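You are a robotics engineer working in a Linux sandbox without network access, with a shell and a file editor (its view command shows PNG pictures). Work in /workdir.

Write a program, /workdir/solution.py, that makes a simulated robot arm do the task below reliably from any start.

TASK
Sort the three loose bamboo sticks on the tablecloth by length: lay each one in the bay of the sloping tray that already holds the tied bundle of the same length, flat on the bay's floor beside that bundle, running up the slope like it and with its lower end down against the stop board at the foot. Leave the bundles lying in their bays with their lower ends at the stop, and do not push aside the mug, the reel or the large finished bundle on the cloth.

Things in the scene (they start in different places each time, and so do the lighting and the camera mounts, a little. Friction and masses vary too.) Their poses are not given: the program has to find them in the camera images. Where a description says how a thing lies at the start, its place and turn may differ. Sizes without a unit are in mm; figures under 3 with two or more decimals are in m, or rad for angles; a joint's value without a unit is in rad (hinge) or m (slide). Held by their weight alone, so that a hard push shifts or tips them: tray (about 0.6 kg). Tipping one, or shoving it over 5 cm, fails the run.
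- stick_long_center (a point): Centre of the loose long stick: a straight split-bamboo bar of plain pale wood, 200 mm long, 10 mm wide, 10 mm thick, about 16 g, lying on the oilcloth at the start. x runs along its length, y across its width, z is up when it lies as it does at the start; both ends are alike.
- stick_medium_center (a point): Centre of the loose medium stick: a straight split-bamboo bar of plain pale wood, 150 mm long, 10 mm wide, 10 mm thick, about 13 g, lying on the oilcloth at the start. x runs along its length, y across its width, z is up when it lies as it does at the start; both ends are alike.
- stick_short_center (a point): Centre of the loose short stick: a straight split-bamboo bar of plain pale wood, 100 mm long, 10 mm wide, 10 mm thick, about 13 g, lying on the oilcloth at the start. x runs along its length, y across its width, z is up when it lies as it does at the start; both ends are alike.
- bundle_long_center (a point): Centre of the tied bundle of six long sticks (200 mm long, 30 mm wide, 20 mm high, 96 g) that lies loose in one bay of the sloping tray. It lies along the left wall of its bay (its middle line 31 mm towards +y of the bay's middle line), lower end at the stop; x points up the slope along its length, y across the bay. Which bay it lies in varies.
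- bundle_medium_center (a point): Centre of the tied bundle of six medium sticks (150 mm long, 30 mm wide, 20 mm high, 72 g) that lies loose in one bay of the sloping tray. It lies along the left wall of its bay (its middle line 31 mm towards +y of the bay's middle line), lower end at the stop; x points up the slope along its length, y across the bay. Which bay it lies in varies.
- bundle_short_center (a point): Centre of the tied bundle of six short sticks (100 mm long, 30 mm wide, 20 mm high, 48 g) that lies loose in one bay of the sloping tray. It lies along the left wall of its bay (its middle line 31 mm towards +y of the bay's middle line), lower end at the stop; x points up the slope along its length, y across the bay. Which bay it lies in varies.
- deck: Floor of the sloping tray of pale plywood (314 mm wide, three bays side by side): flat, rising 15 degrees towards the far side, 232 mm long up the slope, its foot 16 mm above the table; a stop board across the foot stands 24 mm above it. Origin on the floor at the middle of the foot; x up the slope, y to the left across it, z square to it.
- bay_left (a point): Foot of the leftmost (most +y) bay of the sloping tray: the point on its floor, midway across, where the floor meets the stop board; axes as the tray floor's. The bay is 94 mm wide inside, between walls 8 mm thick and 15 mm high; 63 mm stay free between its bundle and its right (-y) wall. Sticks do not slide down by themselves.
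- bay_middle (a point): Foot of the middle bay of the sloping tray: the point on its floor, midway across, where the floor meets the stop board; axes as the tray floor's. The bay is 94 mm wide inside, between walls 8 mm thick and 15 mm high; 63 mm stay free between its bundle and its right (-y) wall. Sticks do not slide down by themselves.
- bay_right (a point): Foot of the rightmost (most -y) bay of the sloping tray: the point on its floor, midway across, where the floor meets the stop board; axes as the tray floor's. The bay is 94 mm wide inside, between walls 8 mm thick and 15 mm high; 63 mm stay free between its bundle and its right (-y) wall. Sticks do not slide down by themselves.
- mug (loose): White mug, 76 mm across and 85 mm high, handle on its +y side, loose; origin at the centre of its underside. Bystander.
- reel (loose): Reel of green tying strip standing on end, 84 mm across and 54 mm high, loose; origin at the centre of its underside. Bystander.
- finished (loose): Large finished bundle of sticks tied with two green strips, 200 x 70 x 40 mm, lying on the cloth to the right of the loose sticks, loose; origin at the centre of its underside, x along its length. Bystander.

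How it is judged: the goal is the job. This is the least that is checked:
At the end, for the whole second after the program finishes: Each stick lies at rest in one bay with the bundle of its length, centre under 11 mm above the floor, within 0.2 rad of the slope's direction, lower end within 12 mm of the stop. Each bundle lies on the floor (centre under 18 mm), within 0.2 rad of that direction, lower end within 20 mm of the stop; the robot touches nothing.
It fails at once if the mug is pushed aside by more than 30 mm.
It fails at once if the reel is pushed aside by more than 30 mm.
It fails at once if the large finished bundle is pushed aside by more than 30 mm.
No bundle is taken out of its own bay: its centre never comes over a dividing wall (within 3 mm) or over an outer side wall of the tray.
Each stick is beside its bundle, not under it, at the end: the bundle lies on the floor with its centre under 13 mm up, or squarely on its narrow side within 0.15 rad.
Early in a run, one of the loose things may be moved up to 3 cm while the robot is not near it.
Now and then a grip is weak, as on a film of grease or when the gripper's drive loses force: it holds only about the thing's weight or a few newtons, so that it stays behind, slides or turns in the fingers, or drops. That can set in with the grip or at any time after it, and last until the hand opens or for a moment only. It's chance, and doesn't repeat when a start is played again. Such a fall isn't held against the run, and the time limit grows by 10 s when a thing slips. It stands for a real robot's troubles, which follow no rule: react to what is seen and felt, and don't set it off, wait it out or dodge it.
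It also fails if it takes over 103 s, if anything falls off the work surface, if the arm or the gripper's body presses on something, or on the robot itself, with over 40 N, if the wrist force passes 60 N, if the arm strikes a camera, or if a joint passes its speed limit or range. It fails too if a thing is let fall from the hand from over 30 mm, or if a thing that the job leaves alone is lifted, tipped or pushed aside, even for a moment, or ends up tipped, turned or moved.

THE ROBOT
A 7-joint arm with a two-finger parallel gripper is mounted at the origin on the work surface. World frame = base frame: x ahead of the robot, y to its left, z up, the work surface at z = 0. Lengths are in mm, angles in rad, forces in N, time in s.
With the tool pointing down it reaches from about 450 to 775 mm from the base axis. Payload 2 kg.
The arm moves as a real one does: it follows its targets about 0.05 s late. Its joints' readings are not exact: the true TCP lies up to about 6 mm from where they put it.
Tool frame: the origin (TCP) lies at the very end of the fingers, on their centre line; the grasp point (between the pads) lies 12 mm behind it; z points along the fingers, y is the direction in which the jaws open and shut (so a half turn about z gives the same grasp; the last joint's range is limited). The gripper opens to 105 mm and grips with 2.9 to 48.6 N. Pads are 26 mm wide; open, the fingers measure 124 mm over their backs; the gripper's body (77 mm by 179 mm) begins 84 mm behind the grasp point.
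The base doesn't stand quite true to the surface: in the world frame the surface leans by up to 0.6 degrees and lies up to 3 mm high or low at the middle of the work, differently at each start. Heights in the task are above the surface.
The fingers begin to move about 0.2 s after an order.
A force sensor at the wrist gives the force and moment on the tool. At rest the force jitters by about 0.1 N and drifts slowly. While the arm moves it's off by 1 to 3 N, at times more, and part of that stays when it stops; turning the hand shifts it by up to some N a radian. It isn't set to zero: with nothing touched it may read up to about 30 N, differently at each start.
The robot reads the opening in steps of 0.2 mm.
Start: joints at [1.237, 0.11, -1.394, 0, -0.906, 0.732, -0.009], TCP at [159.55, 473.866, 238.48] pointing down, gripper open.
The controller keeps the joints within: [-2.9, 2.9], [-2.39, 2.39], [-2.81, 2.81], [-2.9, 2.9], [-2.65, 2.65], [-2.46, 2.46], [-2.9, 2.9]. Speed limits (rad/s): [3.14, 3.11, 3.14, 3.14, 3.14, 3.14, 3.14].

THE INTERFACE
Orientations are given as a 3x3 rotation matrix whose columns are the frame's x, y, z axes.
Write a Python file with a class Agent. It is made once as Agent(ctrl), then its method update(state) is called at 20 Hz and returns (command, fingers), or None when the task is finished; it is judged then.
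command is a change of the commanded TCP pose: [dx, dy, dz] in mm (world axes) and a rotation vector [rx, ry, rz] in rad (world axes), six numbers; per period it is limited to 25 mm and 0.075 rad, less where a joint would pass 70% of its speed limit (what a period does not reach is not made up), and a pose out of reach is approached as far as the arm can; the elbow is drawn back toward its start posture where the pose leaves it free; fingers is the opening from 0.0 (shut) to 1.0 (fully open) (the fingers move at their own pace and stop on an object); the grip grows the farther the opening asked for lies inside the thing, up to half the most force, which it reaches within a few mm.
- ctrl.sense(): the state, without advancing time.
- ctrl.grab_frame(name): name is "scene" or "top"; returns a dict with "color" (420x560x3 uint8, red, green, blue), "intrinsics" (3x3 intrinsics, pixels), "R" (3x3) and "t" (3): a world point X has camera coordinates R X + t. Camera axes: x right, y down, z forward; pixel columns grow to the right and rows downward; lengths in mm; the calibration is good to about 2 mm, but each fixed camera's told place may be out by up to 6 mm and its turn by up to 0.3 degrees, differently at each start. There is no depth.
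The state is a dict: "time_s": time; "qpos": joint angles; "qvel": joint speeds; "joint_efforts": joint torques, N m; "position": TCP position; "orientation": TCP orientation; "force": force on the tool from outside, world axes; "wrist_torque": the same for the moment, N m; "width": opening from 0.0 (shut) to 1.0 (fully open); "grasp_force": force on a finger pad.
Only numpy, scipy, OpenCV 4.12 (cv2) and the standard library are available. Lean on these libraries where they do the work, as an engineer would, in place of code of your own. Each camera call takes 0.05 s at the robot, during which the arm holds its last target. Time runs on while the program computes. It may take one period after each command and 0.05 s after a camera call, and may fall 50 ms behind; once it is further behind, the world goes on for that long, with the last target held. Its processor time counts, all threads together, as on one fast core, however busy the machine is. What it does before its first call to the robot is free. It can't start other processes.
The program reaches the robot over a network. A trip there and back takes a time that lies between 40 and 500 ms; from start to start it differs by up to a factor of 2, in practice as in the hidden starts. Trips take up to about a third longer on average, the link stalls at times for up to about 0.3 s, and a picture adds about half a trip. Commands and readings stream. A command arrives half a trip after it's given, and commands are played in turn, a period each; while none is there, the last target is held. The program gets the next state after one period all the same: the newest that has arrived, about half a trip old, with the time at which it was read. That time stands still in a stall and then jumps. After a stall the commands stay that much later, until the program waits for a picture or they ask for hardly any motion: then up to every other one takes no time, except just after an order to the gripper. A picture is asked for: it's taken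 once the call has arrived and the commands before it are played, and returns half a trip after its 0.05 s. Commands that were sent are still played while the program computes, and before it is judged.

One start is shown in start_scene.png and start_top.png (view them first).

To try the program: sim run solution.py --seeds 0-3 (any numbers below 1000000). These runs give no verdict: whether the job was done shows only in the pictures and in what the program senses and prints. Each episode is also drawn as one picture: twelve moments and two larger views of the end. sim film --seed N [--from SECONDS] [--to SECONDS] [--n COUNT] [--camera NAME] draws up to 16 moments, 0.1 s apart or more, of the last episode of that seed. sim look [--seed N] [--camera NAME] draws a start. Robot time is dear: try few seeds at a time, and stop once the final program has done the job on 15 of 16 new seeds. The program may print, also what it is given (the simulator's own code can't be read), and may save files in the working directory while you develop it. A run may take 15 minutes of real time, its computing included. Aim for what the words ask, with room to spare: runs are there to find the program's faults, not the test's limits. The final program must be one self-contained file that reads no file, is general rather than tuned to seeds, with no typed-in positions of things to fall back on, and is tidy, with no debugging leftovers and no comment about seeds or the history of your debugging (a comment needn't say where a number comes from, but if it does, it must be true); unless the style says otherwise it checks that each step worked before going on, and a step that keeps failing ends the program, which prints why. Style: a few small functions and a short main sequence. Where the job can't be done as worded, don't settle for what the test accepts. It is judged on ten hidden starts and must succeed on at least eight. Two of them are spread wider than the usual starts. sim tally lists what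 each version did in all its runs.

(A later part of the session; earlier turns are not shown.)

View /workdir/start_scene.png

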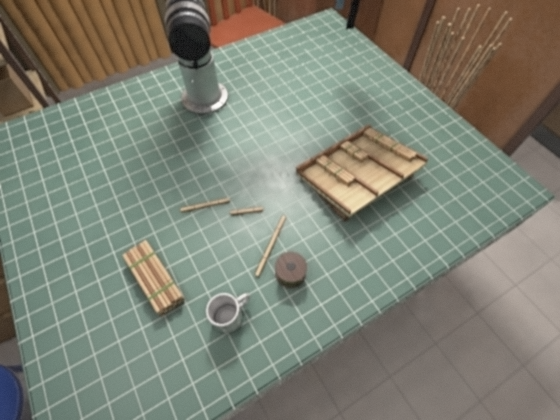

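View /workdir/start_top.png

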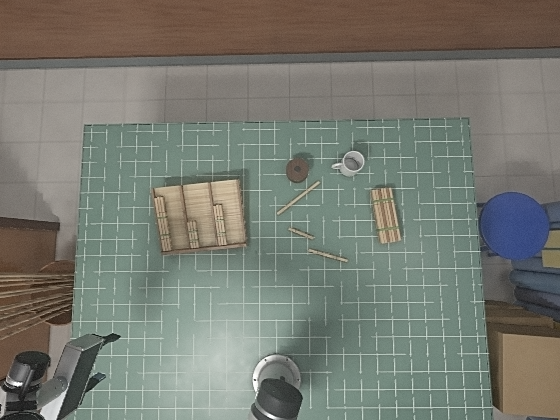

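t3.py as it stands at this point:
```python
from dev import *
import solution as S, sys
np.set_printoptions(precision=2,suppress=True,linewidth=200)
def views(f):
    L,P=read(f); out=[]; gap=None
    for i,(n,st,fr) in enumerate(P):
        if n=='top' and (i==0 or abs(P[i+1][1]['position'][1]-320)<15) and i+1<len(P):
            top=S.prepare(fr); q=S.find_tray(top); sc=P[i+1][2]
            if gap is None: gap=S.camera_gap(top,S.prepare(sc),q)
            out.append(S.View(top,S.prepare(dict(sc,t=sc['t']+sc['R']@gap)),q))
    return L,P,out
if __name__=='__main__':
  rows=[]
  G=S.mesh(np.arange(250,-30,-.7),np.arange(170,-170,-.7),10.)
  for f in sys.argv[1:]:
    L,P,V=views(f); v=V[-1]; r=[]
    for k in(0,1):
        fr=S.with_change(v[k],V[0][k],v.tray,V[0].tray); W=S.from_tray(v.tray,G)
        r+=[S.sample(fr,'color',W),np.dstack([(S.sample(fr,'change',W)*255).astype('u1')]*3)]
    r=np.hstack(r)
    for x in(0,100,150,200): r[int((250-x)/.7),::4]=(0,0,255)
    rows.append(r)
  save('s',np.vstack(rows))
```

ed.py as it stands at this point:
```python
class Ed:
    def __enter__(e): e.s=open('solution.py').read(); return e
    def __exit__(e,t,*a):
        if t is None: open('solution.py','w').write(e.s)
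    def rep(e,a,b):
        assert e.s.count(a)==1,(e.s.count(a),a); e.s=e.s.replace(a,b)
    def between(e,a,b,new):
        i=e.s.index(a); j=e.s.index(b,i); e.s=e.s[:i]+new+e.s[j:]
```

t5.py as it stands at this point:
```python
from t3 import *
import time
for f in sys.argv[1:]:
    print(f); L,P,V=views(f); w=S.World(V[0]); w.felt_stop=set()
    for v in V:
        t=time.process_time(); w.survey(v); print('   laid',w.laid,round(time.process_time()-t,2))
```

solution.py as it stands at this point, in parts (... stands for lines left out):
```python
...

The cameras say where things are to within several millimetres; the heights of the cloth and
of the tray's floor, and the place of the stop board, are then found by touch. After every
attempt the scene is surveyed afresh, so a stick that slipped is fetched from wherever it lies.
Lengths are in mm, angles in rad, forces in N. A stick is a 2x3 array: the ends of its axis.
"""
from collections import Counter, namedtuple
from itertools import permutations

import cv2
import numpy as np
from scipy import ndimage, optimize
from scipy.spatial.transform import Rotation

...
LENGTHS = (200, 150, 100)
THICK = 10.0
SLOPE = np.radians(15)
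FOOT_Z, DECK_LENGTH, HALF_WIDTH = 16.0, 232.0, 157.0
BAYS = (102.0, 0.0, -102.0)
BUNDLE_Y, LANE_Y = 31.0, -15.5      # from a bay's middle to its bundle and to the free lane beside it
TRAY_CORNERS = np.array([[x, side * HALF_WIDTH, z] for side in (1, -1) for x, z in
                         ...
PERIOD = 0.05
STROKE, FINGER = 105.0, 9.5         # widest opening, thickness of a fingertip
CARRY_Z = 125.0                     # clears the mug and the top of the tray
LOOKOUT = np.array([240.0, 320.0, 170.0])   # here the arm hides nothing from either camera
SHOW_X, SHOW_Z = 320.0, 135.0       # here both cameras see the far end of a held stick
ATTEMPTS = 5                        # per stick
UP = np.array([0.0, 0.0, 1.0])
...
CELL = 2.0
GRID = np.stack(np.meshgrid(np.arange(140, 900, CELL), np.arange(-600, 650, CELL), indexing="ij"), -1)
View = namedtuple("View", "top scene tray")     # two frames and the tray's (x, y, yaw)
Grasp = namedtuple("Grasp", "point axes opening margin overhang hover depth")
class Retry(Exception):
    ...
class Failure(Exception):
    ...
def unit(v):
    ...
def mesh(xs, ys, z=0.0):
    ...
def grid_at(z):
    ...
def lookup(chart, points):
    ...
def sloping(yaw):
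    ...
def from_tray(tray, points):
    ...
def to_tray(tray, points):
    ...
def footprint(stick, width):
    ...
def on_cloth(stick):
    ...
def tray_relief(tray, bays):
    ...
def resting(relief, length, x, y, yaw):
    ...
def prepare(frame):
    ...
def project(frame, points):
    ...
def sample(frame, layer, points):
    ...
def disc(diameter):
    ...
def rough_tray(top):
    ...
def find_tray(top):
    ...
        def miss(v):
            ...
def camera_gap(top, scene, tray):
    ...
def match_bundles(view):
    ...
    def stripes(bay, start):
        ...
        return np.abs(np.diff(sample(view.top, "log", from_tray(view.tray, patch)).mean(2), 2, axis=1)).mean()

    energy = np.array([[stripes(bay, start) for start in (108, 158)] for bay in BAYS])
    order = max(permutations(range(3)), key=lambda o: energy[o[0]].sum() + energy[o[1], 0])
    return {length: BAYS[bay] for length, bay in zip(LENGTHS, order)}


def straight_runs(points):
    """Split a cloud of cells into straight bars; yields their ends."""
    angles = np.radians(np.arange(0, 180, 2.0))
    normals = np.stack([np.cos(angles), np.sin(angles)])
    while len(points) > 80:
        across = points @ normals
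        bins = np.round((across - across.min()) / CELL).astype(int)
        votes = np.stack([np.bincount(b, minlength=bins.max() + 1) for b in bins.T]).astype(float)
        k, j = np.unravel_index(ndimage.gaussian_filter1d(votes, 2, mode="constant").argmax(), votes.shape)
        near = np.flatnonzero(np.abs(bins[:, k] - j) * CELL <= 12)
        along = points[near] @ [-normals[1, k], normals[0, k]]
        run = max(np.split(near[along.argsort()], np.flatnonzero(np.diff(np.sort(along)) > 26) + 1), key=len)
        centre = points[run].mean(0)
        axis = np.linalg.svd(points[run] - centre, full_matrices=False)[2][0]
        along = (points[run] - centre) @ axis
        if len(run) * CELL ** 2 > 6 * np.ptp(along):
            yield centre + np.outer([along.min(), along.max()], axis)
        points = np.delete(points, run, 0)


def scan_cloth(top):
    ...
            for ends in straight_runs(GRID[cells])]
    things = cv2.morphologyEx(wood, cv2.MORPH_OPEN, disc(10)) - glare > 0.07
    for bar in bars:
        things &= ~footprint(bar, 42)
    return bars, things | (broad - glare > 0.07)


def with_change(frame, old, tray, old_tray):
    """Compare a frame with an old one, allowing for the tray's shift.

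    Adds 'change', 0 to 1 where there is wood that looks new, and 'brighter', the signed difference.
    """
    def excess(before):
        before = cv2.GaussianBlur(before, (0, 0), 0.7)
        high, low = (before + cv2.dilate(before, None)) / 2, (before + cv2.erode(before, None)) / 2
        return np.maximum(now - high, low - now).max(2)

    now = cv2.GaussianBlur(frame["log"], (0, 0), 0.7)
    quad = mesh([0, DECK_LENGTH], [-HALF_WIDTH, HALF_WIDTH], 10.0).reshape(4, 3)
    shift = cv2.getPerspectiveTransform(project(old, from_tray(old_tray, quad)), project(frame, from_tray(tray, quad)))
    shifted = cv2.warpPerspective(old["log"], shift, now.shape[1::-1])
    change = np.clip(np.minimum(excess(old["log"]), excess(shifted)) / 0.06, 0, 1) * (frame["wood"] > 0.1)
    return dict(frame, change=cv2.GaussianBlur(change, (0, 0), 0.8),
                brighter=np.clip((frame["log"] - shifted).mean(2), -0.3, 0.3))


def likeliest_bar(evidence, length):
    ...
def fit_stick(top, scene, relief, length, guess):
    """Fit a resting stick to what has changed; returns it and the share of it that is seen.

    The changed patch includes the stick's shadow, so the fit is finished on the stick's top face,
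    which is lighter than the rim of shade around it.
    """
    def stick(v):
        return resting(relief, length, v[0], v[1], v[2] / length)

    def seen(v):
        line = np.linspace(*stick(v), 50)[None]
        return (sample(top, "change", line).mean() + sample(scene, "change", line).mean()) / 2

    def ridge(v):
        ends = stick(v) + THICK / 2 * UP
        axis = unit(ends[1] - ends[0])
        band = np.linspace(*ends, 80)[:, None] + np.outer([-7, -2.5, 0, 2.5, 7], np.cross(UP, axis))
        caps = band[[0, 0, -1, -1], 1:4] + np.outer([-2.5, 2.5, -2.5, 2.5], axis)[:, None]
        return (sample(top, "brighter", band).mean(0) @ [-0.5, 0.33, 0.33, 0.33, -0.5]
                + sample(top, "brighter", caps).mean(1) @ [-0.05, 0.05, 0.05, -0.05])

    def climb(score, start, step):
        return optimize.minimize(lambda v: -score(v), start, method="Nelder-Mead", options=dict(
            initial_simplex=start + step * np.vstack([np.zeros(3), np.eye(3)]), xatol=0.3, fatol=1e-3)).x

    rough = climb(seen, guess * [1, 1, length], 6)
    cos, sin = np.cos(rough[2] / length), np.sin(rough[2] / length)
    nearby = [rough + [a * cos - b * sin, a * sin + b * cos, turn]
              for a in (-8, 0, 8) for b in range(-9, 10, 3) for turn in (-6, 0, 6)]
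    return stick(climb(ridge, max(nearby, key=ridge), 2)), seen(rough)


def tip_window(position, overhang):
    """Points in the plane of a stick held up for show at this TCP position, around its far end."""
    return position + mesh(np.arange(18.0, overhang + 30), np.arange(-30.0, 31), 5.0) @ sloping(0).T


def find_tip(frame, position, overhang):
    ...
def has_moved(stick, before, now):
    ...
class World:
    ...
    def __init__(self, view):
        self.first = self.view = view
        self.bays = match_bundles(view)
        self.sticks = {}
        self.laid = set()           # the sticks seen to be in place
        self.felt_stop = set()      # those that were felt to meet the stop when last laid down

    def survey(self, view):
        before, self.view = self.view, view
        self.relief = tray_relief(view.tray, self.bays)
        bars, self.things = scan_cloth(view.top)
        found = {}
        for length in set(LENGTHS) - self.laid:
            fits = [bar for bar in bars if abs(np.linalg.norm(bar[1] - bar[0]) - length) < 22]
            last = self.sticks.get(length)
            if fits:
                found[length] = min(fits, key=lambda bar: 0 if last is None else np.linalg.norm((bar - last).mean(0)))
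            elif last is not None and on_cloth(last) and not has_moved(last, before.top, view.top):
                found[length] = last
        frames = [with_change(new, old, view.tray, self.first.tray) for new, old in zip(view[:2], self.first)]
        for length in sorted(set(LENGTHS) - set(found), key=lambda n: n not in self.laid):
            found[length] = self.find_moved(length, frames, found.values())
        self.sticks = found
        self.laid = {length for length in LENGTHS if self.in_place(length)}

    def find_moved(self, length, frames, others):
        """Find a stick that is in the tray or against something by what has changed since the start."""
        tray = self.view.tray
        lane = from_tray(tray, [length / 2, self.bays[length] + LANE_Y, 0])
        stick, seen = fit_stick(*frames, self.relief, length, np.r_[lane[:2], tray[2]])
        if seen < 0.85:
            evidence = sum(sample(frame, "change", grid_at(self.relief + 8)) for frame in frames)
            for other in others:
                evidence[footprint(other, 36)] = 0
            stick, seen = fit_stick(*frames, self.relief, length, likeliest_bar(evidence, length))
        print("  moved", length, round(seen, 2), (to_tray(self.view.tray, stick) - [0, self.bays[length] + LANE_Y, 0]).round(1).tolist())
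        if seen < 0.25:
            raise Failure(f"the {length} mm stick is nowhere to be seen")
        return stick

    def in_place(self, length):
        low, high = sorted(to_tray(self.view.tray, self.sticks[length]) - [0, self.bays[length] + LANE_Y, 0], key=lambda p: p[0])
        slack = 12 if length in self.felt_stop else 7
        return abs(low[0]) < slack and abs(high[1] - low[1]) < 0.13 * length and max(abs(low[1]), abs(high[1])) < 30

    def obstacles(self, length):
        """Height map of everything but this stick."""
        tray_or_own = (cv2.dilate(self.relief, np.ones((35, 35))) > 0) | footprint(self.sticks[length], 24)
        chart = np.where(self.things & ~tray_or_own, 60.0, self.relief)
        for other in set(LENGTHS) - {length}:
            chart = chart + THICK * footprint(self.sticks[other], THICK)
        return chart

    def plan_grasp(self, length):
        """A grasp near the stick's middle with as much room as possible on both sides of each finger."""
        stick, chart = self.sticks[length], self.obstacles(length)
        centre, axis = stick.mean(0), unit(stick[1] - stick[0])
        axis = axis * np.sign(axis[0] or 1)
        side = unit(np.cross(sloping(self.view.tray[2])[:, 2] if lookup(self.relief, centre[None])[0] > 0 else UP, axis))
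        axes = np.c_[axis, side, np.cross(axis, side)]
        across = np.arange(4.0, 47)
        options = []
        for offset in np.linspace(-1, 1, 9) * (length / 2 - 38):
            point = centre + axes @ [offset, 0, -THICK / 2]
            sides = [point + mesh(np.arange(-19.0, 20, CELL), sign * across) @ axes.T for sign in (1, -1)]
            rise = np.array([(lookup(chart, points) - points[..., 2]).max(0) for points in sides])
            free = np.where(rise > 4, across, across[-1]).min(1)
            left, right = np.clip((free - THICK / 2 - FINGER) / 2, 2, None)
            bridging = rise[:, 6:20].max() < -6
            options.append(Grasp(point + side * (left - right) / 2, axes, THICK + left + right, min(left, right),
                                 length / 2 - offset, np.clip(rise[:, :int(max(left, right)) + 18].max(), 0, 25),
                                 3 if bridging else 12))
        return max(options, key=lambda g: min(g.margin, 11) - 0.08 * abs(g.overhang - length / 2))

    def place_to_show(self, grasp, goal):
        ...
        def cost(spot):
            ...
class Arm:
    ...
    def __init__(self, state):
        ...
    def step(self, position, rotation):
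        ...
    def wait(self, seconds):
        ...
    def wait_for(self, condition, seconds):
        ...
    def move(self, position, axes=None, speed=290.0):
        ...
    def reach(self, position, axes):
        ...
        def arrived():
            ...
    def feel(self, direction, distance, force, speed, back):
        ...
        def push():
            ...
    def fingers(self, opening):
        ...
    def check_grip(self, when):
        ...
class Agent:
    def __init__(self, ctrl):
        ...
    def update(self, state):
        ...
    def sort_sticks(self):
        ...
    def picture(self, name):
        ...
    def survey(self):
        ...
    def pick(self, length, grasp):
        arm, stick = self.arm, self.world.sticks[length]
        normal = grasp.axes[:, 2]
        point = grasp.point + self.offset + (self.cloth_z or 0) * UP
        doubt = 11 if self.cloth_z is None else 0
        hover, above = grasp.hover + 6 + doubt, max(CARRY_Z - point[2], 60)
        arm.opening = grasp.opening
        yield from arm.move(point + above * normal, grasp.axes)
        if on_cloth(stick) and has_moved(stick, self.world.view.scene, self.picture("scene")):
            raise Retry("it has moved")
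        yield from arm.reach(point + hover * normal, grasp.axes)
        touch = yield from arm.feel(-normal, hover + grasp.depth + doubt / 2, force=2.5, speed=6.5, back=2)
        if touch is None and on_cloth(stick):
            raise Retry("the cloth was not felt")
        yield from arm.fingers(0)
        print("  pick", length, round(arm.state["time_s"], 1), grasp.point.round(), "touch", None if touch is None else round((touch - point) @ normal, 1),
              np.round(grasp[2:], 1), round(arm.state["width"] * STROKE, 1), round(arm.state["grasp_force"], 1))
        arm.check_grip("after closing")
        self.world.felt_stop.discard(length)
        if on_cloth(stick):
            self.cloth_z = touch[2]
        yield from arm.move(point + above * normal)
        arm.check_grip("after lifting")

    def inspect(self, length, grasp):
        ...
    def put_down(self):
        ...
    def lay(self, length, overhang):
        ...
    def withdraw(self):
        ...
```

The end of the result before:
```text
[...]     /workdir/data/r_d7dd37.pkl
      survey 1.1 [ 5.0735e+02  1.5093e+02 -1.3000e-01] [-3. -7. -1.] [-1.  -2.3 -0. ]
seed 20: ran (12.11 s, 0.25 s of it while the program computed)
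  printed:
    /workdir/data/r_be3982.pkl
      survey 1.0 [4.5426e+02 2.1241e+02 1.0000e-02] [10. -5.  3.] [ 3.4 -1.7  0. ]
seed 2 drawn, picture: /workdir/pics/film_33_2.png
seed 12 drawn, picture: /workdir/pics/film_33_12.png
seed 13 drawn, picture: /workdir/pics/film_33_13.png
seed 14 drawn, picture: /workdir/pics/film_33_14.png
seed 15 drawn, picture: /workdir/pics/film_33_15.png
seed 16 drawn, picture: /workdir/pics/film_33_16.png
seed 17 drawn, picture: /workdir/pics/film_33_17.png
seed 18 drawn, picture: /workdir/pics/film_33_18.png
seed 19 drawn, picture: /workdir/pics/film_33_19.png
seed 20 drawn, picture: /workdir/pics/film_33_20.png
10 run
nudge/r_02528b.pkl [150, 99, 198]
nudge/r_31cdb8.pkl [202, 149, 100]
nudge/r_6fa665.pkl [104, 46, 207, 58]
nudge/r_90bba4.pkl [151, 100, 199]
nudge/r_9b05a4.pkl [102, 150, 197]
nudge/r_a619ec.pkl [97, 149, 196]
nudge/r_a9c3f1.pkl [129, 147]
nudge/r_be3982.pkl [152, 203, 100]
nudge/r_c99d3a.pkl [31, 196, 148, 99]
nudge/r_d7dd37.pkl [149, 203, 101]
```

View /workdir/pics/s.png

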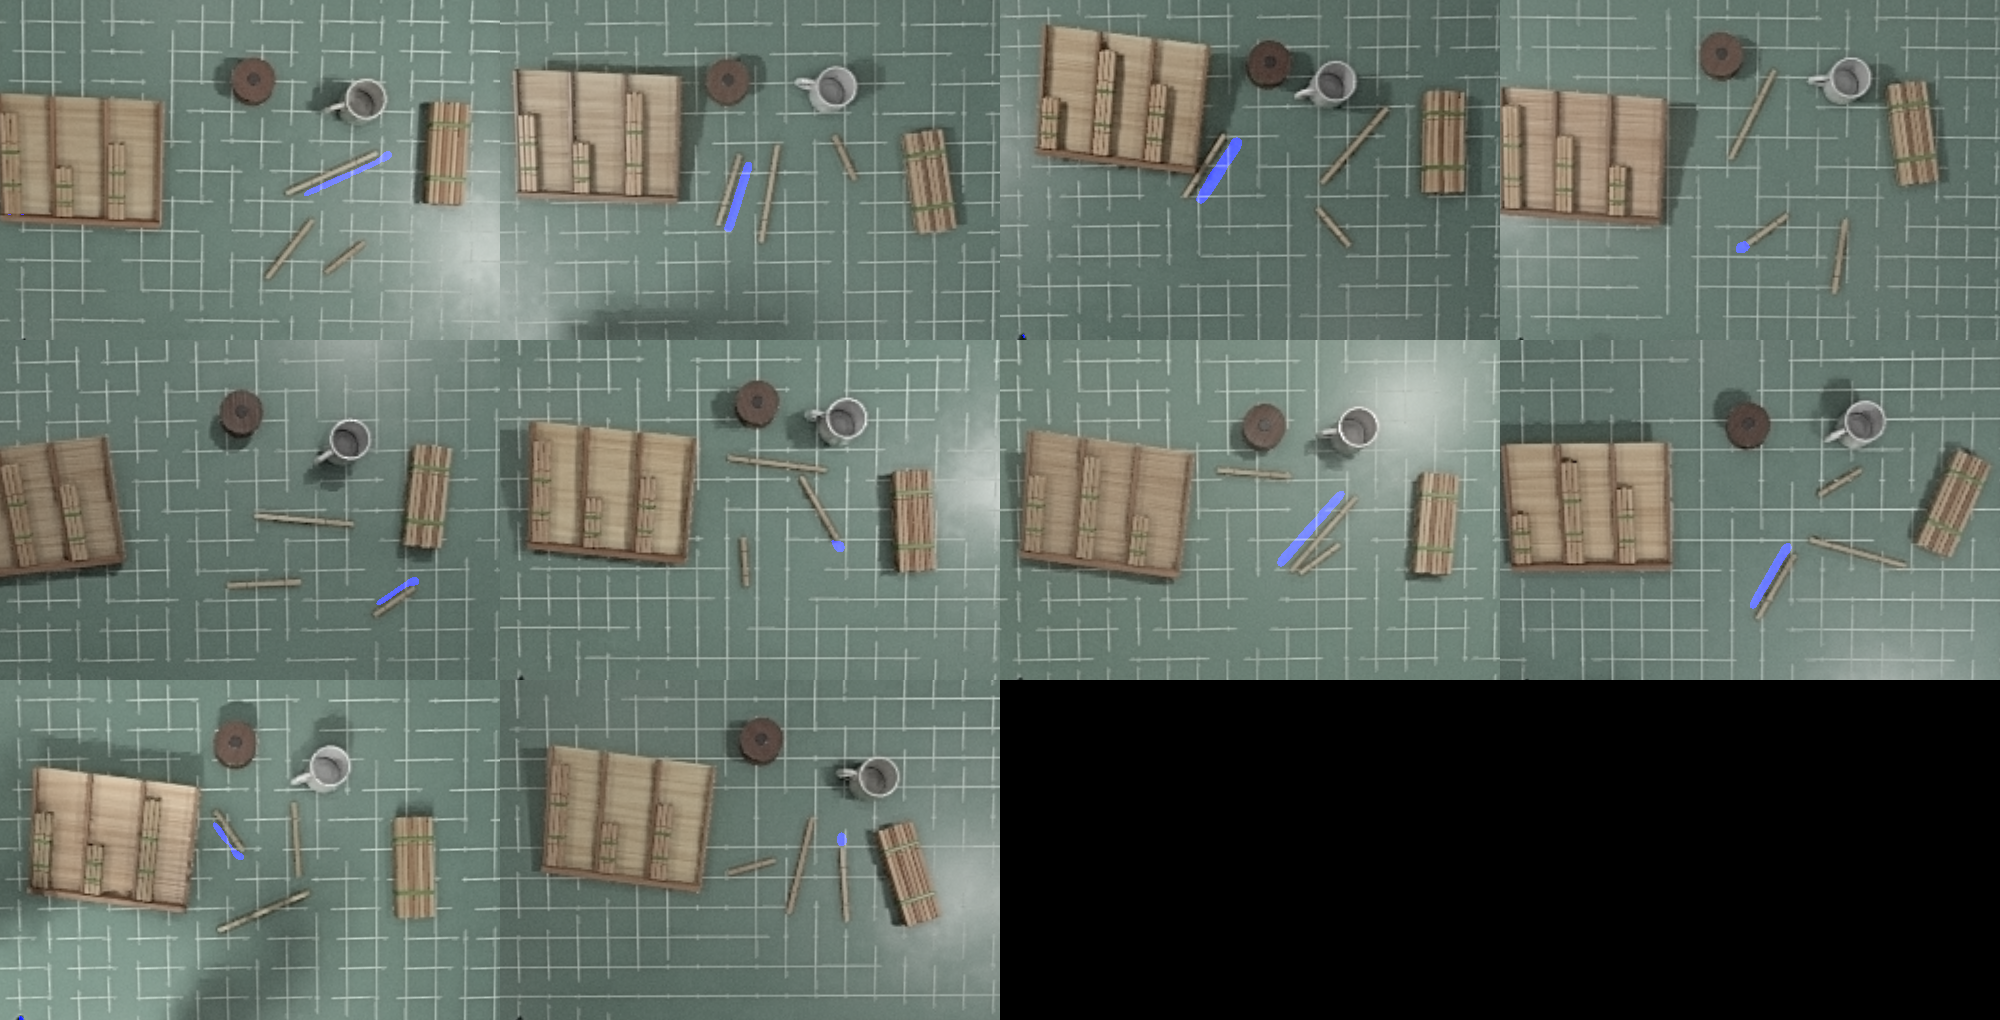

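```bash
cd /workdir; cat > t6.py <<'E'
from t3 import *
fr=[views(f)[2][-1].top for f in sorted(glob.glob('nudge/*'))]+[S.prepare(d[1]['top'][0]) for d in load()][:6]
ims=[]
for top in fr:
    G=S.grid_at(9.)[70:330,40:400]
    lum=cv2.GaussianBlur(S.sample(top,'log',G)@np.float32([.3,.59,.11]),(0,0),.8); wood=S.sample(top,'wood',G)
    th=cv2.morphologyEx(lum,cv2.MORPH_TOPHAT,S.disc(18))
    ims.append(cv2.applyColorMap(np.clip(th*(wood>.1)*600,0,255).astype('u1'),cv2.COLORMAP_JET)[::-1,::-1,::-1])
save('s',cv2.resize(np.vstack([np.hstack(ims[i:i+4]) for i in (0,4,8,12)]),None,fx=1.4,fy=1.4))
E
python3 t6.py
```

View /workdir/pics/s.png

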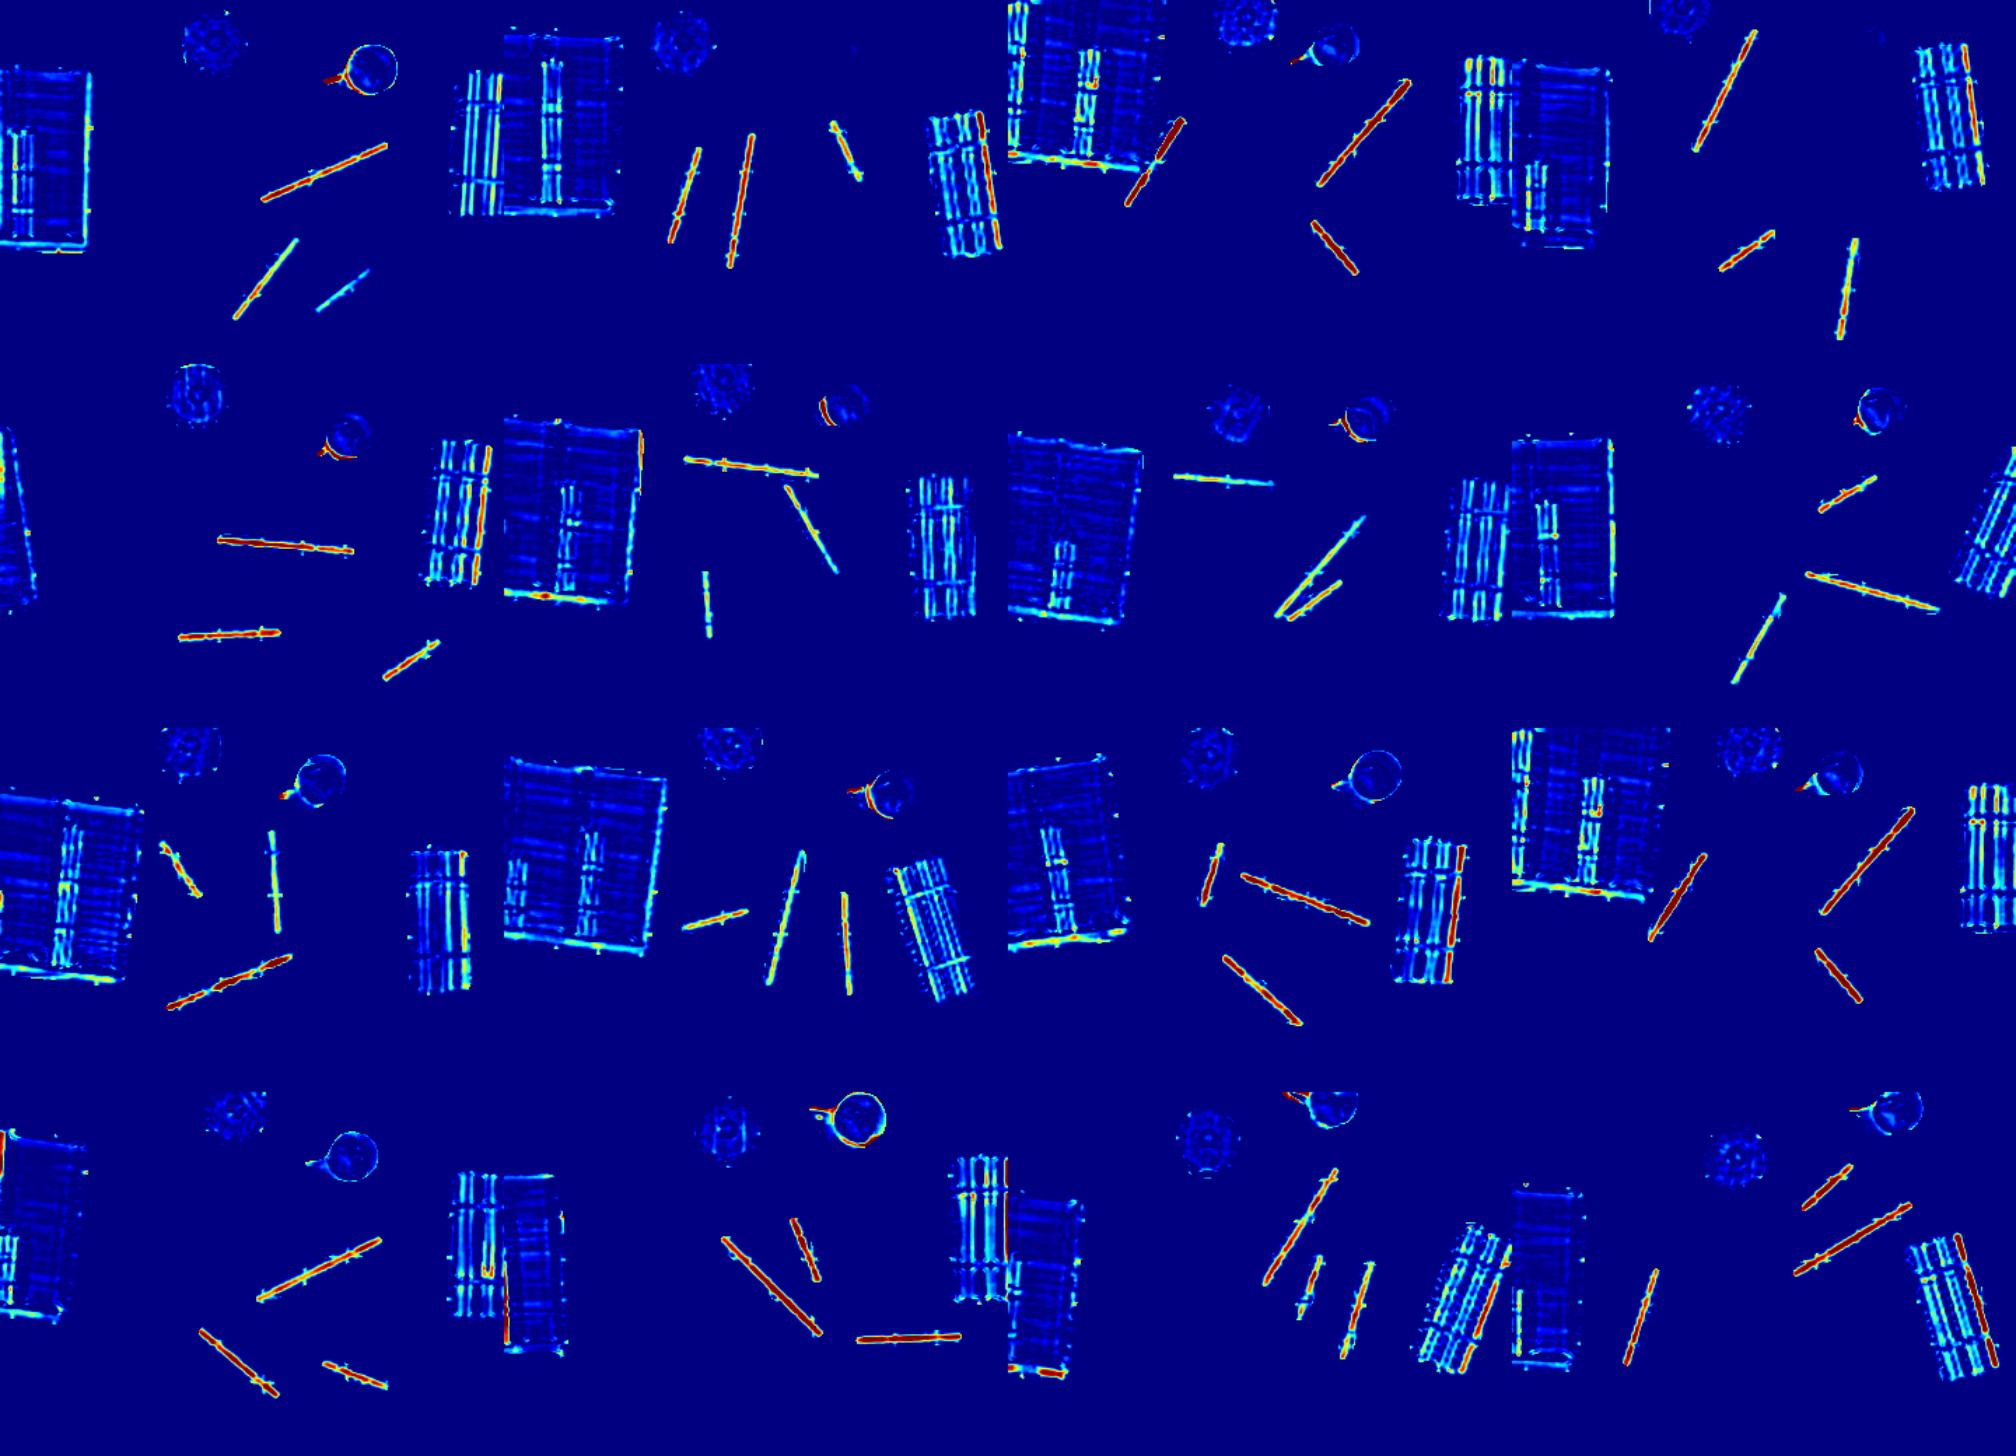

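```bash
cd /workdir; python3 - <<'E'
from ed import Ed
with Ed() as e:
    e.between('def straight_runs','def with_change','''def straight_runs(points, width):
    """Split a cloud of cells into straight bars of about this width; yields them as sticks on the cloth."""
    angles = np.radians(np.arange(0, 180, 1.5))
    normals = np.stack([np.cos(angles), np.sin(angles)])
    while len(points) > 60:
        across = points @ normals
        bins = np.round((across - across.min()) / CELL).astype(int)
        votes = np.stack([np.bincount(b, minlength=bins.max() + 1) for b in bins.T]).astype(float)
        votes = ndimage.gaussian_filter1d(votes, width / 4 / CELL, mode="constant")
        k, j = np.unravel_index(votes.argmax(), votes.shape)
        near = np.flatnonzero(np.abs(bins[:, k] - j) * CELL <= 0.65 * width)
        along = points[near] @ [-normals[1, k], normals[0, k]]
        run = max(np.split(near[along.argsort()], np.flatnonzero(np.diff(np.sort(along)) > 2 * width) + 1), key=len)
        centre = points[run].mean(0)
        axis = np.linalg.svd(points[run] - centre, full_matrices=False)[2][0]
        along = (points[run] - centre) @ axis
        if len(run) * CELL ** 2 > 6 * np.ptp(along):
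            yield np.c_[centre + np.outer([along.min(), along.max()], axis), [THICK / 2] * 2]
        points = np.delete(points, run, 0)


def bars_in(mask, width):
    blobs = ndimage.value_indices(ndimage.label(cv2.dilate(np.uint8(mask), None))[0] * mask, ignore_value=0)
    return [bar for cells in blobs.values() for bar in straight_runs(GRID[cells], width)]


def scan_cloth(frame):
    """Bars on the cloth told by brightness, bars told by colour, and a mask of the bulky things.

    Brightness is sharp enough to part a stick from a neighbour; colour is blurred but survives glare.
    """
    points = grid_at(8.0)
    wood = cv2.GaussianBlur(sample(frame, "wood", points), (0, 0), 1)
    light = cv2.GaussianBlur(sample(frame, "log", points) @ np.float32([0.3, 0.6, 0.1]), (0, 0), 0.8)
    glare = cv2.morphologyEx(wood, cv2.MORPH_OPEN, np.ones((65, 65), np.uint8))
    broad = cv2.morphologyEx(wood, cv2.MORPH_OPEN, disc(54))
    bulky = (broad - glare > 0.06) | (broad > 0.2)
    bulky = cv2.dilate(np.uint8(bulky & (broad > cv2.dilate(broad, np.ones((21, 21))) / 2)), None) > 0
    bright = (cv2.morphologyEx(light, cv2.MORPH_TOPHAT, disc(18)) > 0.13) & (wood > 0.1) & ~bulky
    warm = (wood - broad > 0.07) & ~bulky
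    handle = (cv2.dilate(np.uint8(bulky), np.ones((35, 35))) > 0) & (wood - glare > 0.07) & (wood < 0.14) & (light > np.median(light) + 0.3)
    return bars_in(bright, 10), bars_in(warm, 18), bulky | handle


''')
    e.between('        before, self.view = self.view','        frames = [with_change','''        self.view = view
        self.relief = tray_relief(view.tray, self.bays)
        found = self.find_on_cloth()
''')
    e.rep("self.first = self.view = view","self.first = view")
    e.rep('''        self.laid = {length for length in LENGTHS if self.in_place(length)}
''','''        self.laid = {length for length in LENGTHS if self.in_place(length)}
        self.at_stop = set(self.laid)

    def find_on_cloth(self):
        """Give each length, longest first, the bar that fits it best and is not part of a longer stick."""
        bright, warm, self.bulky = scan_cloth(self.view.top)
        bars = [(0, bar) for bar in bright] + [(5, bar) for bar in warm] + [(9, bar) for bar in scan_cloth(self.view.scene)[1]]
        found = {}
        for length in sorted(set(LENGTHS) - self.laid, reverse=True):
            fits = [(doubt + abs(np.linalg.norm(bar[1] - bar[0]) - length), bar) for doubt, bar in bars
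                    if not any(lookup(footprint(other, 16) * 1.0, np.linspace(*bar)).mean() > 0.6 for other in found.values())]
            misfit, bar = min(fits, key=lambda fit: fit[0], default=(np.inf, None))
            if misfit < 22:
                found[length] = bar
        return found
''')
    e.rep('''        self.felt_stop = set()      # those that were felt to meet the stop when last laid down''','''        self.at_stop = set()        # those known to have met the stop since they were last picked up''')
    e.s=e.s.replace('felt_stop','at_stop').replace('self.things &','self.bulky &')
    e.between('        slack = 12','    def obstacles','''        # Shadows blur how far up the slope a stick lies, so a touch on the stop counts for more than the picture.
        down = abs(low[0]) < 20 if length in self.at_stop else abs(low[0]) < 7 and max(low[2], high[2]) < THICK
        return down and abs(high[1] - low[1]) < 0.13 * length and max(abs(low[1]), abs(high[1])) < 30

''')
    e.between('    rough = climb(seen','def tip_window','''    def best_near(v, ahead, aside, turns):
        cos, sin = np.cos(v[2] / length), np.sin(v[2] / length)
        return max((v + [a * cos - b * sin, a * sin + b * cos, turn] for a, b, turn in product(ahead, aside, turns)), key=ridge)

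    rough = climb(seen, guess * [1, 1, length], 6)
    fine = best_near(best_near(rough, [0], range(-10, 11, 2), range(-8, 9, 4)), range(-18, 19, 2), [0], [0])
    return stick(climb(ridge, fine, 1.5)), seen(rough)


''')
    e.rep('import permutations','import permutations, product')
    e.rep('np.linspace(-1, 1, 9) * (length / 2 - 38)','np.r_[np.linspace(26 - length / 2, 0, 6), np.linspace(0, length / 2 - 38, 6)[1:]]')
    e.rep('''            options.append(''','''            graze = max(rise[0, across < left + 21].max(), rise[1, across < right + 21].max(), 0)
            options.append(''')
    e.rep('np.clip(rise[:, :int(max(left, right)) + 18].max(), 0, 25),\n                                 3','graze, 3')
    e.rep('''        if on_cloth(stick) and has_moved(stick, self.world.view.scene, self.picture("scene")):
            raise Retry("it has moved")
''','''        if on_cloth(stick):
            yield from arm.move(point + max(hover, 50) * normal)
            if has_moved(stick, self.world.view.scene, self.picture("scene")):
                raise Retry("it has moved")
''')
E
cat > t6.py <<'E'
from t3 import *
import time
VV=[(views(f)[2][0],views(f)[2][-1]) for f in sorted(glob.glob('nudge/*'))]
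for st,F in load():
    top=S.prepare(F['top'][0]); q=S.find_tray(top); sc=F['scene'][0]; g=S.camera_gap(top,S.prepare(sc),q)
    v=S.View(top,S.prepare(dict(sc,t=sc['t']+sc['R']@g)),q); VV.append((v,v))
ims=[]
ln=lambda B:[round(np.linalg.norm(b[1]-b[0])) for b in B]
for a,b in VV:
    w=S.World(a); w.survey(a); t=time.process_time(); w.survey(b); t=time.process_time()-t
    r=S.scan_cloth(b.top); G={L:w.plan_grasp(L) for L in S.LENGTHS}
    print(ln(r[0]),ln(r[1]),ln(S.scan_cloth(b.scene)[1]),'->',ln(w.sticks.values()),[np.round(G[L][3:6]).astype(int).tolist() for L in G],round(t,2))
    im=S.sample(b.top,'color',S.grid_at(8.)); im[w.bulky,2]=255
    for s in w.sticks.values(): im[S.footprint(s,2)]=(255,0,0)
    ims.append(im[70:350,40:400][::-1,::-1])
save('s',cv2.resize(np.vstack([np.hstack(ims[i:i+4]) for i in (0,4,8,12)]),None,fx=1.4,fy=1.4))
E
python3 t6.py; sed -i 's/; w.felt_stop=set()//; s/; print(.   laid.*//' t5.py; python3 t5.py runs/* | awk '{printf "%s ", $0; if(NR%3==0) print ""}'
```

View /workdir/pics/s.png

```text
[147, 196] [37, 154, 104, 200, 23] [169, 112, 208, 30, 23] -> [196, 147, 104] [[16, 100, 0], [16, 75, 0], [16, 50, 0]] 0.45
[195, 143, 95] [206, 153, 104, 24] [214, 160, 107] -> [195, 143, 95] [[16, 100, 0], [16, 75, 0], [16, 50, 0]] 0.44
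  moved 150 0.97 [[-61.4, -20.7, 5.1], [69.7, -84.6, -30.1]]
[98, 50, 201, 71] [31, 107, 54, 212, 66, 22] [119, 42, 215, 83, 27] -> [201, 98, 150] [[16, 100, 0], [2, 75, 40], [16, 50, 0]] 1.71
[147, 95, 194] [51, 53, 24, 155, 104, 203] [164, 112, 216] -> [194, 147, 95] [[16, 100, 0], [16, 75, 0], [16, 50, 0]] 0.43
[97, 146, 195] [48, 105, 152, 203] [108, 152, 204] -> [195, 146, 97] [[16, 100, 0], [16, 75, 0], [16, 50, 0]] 0.42
[94, 144, 194] [39, 101, 200, 160] [103, 204, 198, 27, 22] -> [200, 144, 101] [[16, 100, 0], [16, 75, 0], [16, 50, 0]] 0.43
[95, 32, 142, 140] [30, 197, 98, 151] [38, 99, 159, 27, 33] -> [197, 151, 95] [[16, 63, 0], [13, 75, 0], [2, 50, 70]] 0.39
[146, 196, 95] [30, 154, 207, 105] [165, 202, 105, 21] -> [196, 146, 95] [[16, 100, 0], [16, 75, 0], [16, 50, 0]] 0.43
[193, 146, 96] [38, 44, 200, 151, 103] [192, 167, 101, 19] -> [200, 146, 96] [[16, 100, 0], [16, 75, 0], [16, 50, 0]] 0.41
[146, 197, 96] [151, 207, 105] [170, 220, 112, 23, 26] -> [197, 146, 96] [[16, 100, 0], [16, 75, 0], [16, 50, 0]] 0.46
[149, 198, 95] [157, 201, 102] [157, 205, 108, 30] -> [198, 149, 95] [[16, 100, 0], [16, 75, 0], [10, 55, 0]] 0.42
[98, 148, 201] [41, 107, 159, 213, 22] [119, 166, 215, 27] -> [201, 148, 98] [[16, 100, 0], [11, 75, 0], [16, 50, 0]] 0.45
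[146, 99, 198] [155, 104, 205, 21] [158, 110, 213] -> [198, 146, 99] [[16, 100, 0], [16, 75, 0], [16, 50, 0]] 0.45
[148, 197, 98] [41, 158, 205, 107, 24] [160, 150, 209, 113, 21, 29] -> [197, 148, 98] [[16, 100, 0], [16, 75, 0], [16, 50, 0]] 0.49
[145, 98, 198, 25] [37, 151, 104, 202, 25] [155, 107, 209] -> [198, 145, 98] [[14, 100, 0], [16, 75, 0], [16, 50, 0]] 0.48
[142, 194, 94] [152, 204, 105, 22] [162, 209, 112, 30] -> [194, 152, 94] [[16, 100, 0], [16, 75, 0], [16, 50, 0]] 0.46
[96, 146, 196] [102, 149, 200, 20] [102, 162, 204] -> [196, 146, 96] [[16, 100, 0], [15, 75, 0], [16, 50, 0]] 0.42
[150, 99, 200] [33, 158, 107, 206, 22] [171, 109, 211, 21, 31] -> [200, 150, 99] [[16, 100, 0], [13, 75, 0], [16, 50, 0]] 0.47
[146, 198, 98] [155, 205, 101] [161, 206, 111, 23] -> [198, 146, 98] [[16, 100, 0], [16, 75, 0], [16, 50, 0]] 0.48
[195, 97, 145] [204, 106, 155] [209, 111, 157, 29] -> [195, 145, 97] [[16, 100, 0], [16, 75, 0], [16, 50, 0]] 0.58
[147, 97, 198] [152, 104, 205] [156, 95, 210, 23] -> [198, 147, 97] [[16, 100, 0], [16, 75, 0], [16, 50, 0]] 0.43
[146, 97, 200] [158, 105, 203, 21] [159, 107, 202] -> [200, 146, 97] [[16, 100, 0], [16, 75, 0], [16, 50, 0]] 0.57
runs/r_217364632.pkl   moved 200 0.98 [[4.8, -0.4, 6.3], [204.8, 3.7, 4.8]]   moved 200 0.97 [[6.4, -0.4, 6.3], [206.3, 3.6, 4.8]] 
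  moved 150 0.98 [[5.4, 0.3, 5.9], [155.4, 1.7, 4.8]]   moved 200 0.98 [[4.0, -0.2, 6.3], [203.9, 3.5, 4.8]]   moved 150 0.97 [[5.0, 0.8, 5.9], [155.0, 1.8, 4.8]] 
  moved 100 0.98 [[4.0, 0.6, 5.6], [104.0, 0.7, 4.8]] runs/r_217382644.pkl   moved 200 0.97 [[-0.3, 0.4, 6.3], [199.7, 0.6, 4.8]] 
  moved 200 0.96 [[-0.3, -0.9, 6.3], [199.7, -1.6, 4.8]]   moved 200 0.95 [[2.2, -0.2, 6.3], [202.2, -1.8, 4.8]] runs/r_217716843.pkl 
  moved 200 0.92 [[1.0, 0.1, 6.3], [201.0, 2.6, 4.8]]   moved 200 0.94 [[-1.4, 0.6, 6.3], [198.6, 2.0, 4.8]]   moved 150 0.93 [[0.4, -1.0, 5.9], [150.4, 1.4, 4.8]] 
  moved 200 0.94 [[-1.0, 0.2, 6.3], [199.0, 3.2, 4.8]]   moved 150 0.96 [[0.5, -1.1, 5.9], [150.4, 1.9, 4.8]]   moved 100 0.94 [[0.3, 1.4, 5.6], [100.2, 2.5, 4.8]] 
runs/r_217720297.pkl   moved 200 0.98 [[-2.1, -0.4, 6.3], [197.9, 0.3, 4.8]]   moved 200 0.97 [[-1.4, -0.0, 6.3], [198.6, -0.1, 4.8]] 
  moved 150 0.97 [[0.8, 2.6, 5.9], [150.8, 3.3, 4.8]]   moved 200 0.97 [[-0.5, 0.1, 6.3], [199.5, 0.0, 4.8]]   moved 150 0.97 [[1.1, 2.7, 5.9], [151.1, 3.6, 4.8]] 
  moved 100 0.96 [[0.6, 0.6, 5.6], [100.6, 2.9, 4.8]] runs/r_217775092.pkl   moved 200 0.97 [[-0.0, -1.1, 6.3], [200.0, -1.0, 4.8]] 
  moved 200 0.97 [[2.0, -1.0, 6.3], [202.0, -0.9, 4.8]]   moved 150 0.91 [[4.9, -1.4, 5.9], [154.9, 0.4, 4.8]]   moved 200 0.97 [[-0.7, -0.6, 6.3], [199.3, -1.0, 4.8]] 
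  moved 150 0.9 [[1.4, -1.9, 5.9], [151.4, 0.5, 4.8]]   moved 100 0.93 [[20.7, 12.8, 5.6], [120.7, 10.3, 4.8]]   moved 200 0.95 [[1.1, -0.6, 6.3], [201.1, -0.9, 4.8]] 
  moved 150 0.86 [[0.6, -2.7, 5.9], [150.5, 2.1, 4.8]]   moved 100 0.88 [[0.5, 0.3, 5.6], [100.5, -0.1, 4.8]]   moved 200 0.95 [[-0.8, -0.3, 6.3], [199.2, -1.3, 4.8]] 
  moved 100 0.87 [[1.6, -0.4, 5.6], [101.6, 0.7, 4.8]]   moved 150 0.89 [[-0.3, -1.2, 5.9], [149.7, 2.5, 4.8]]
```

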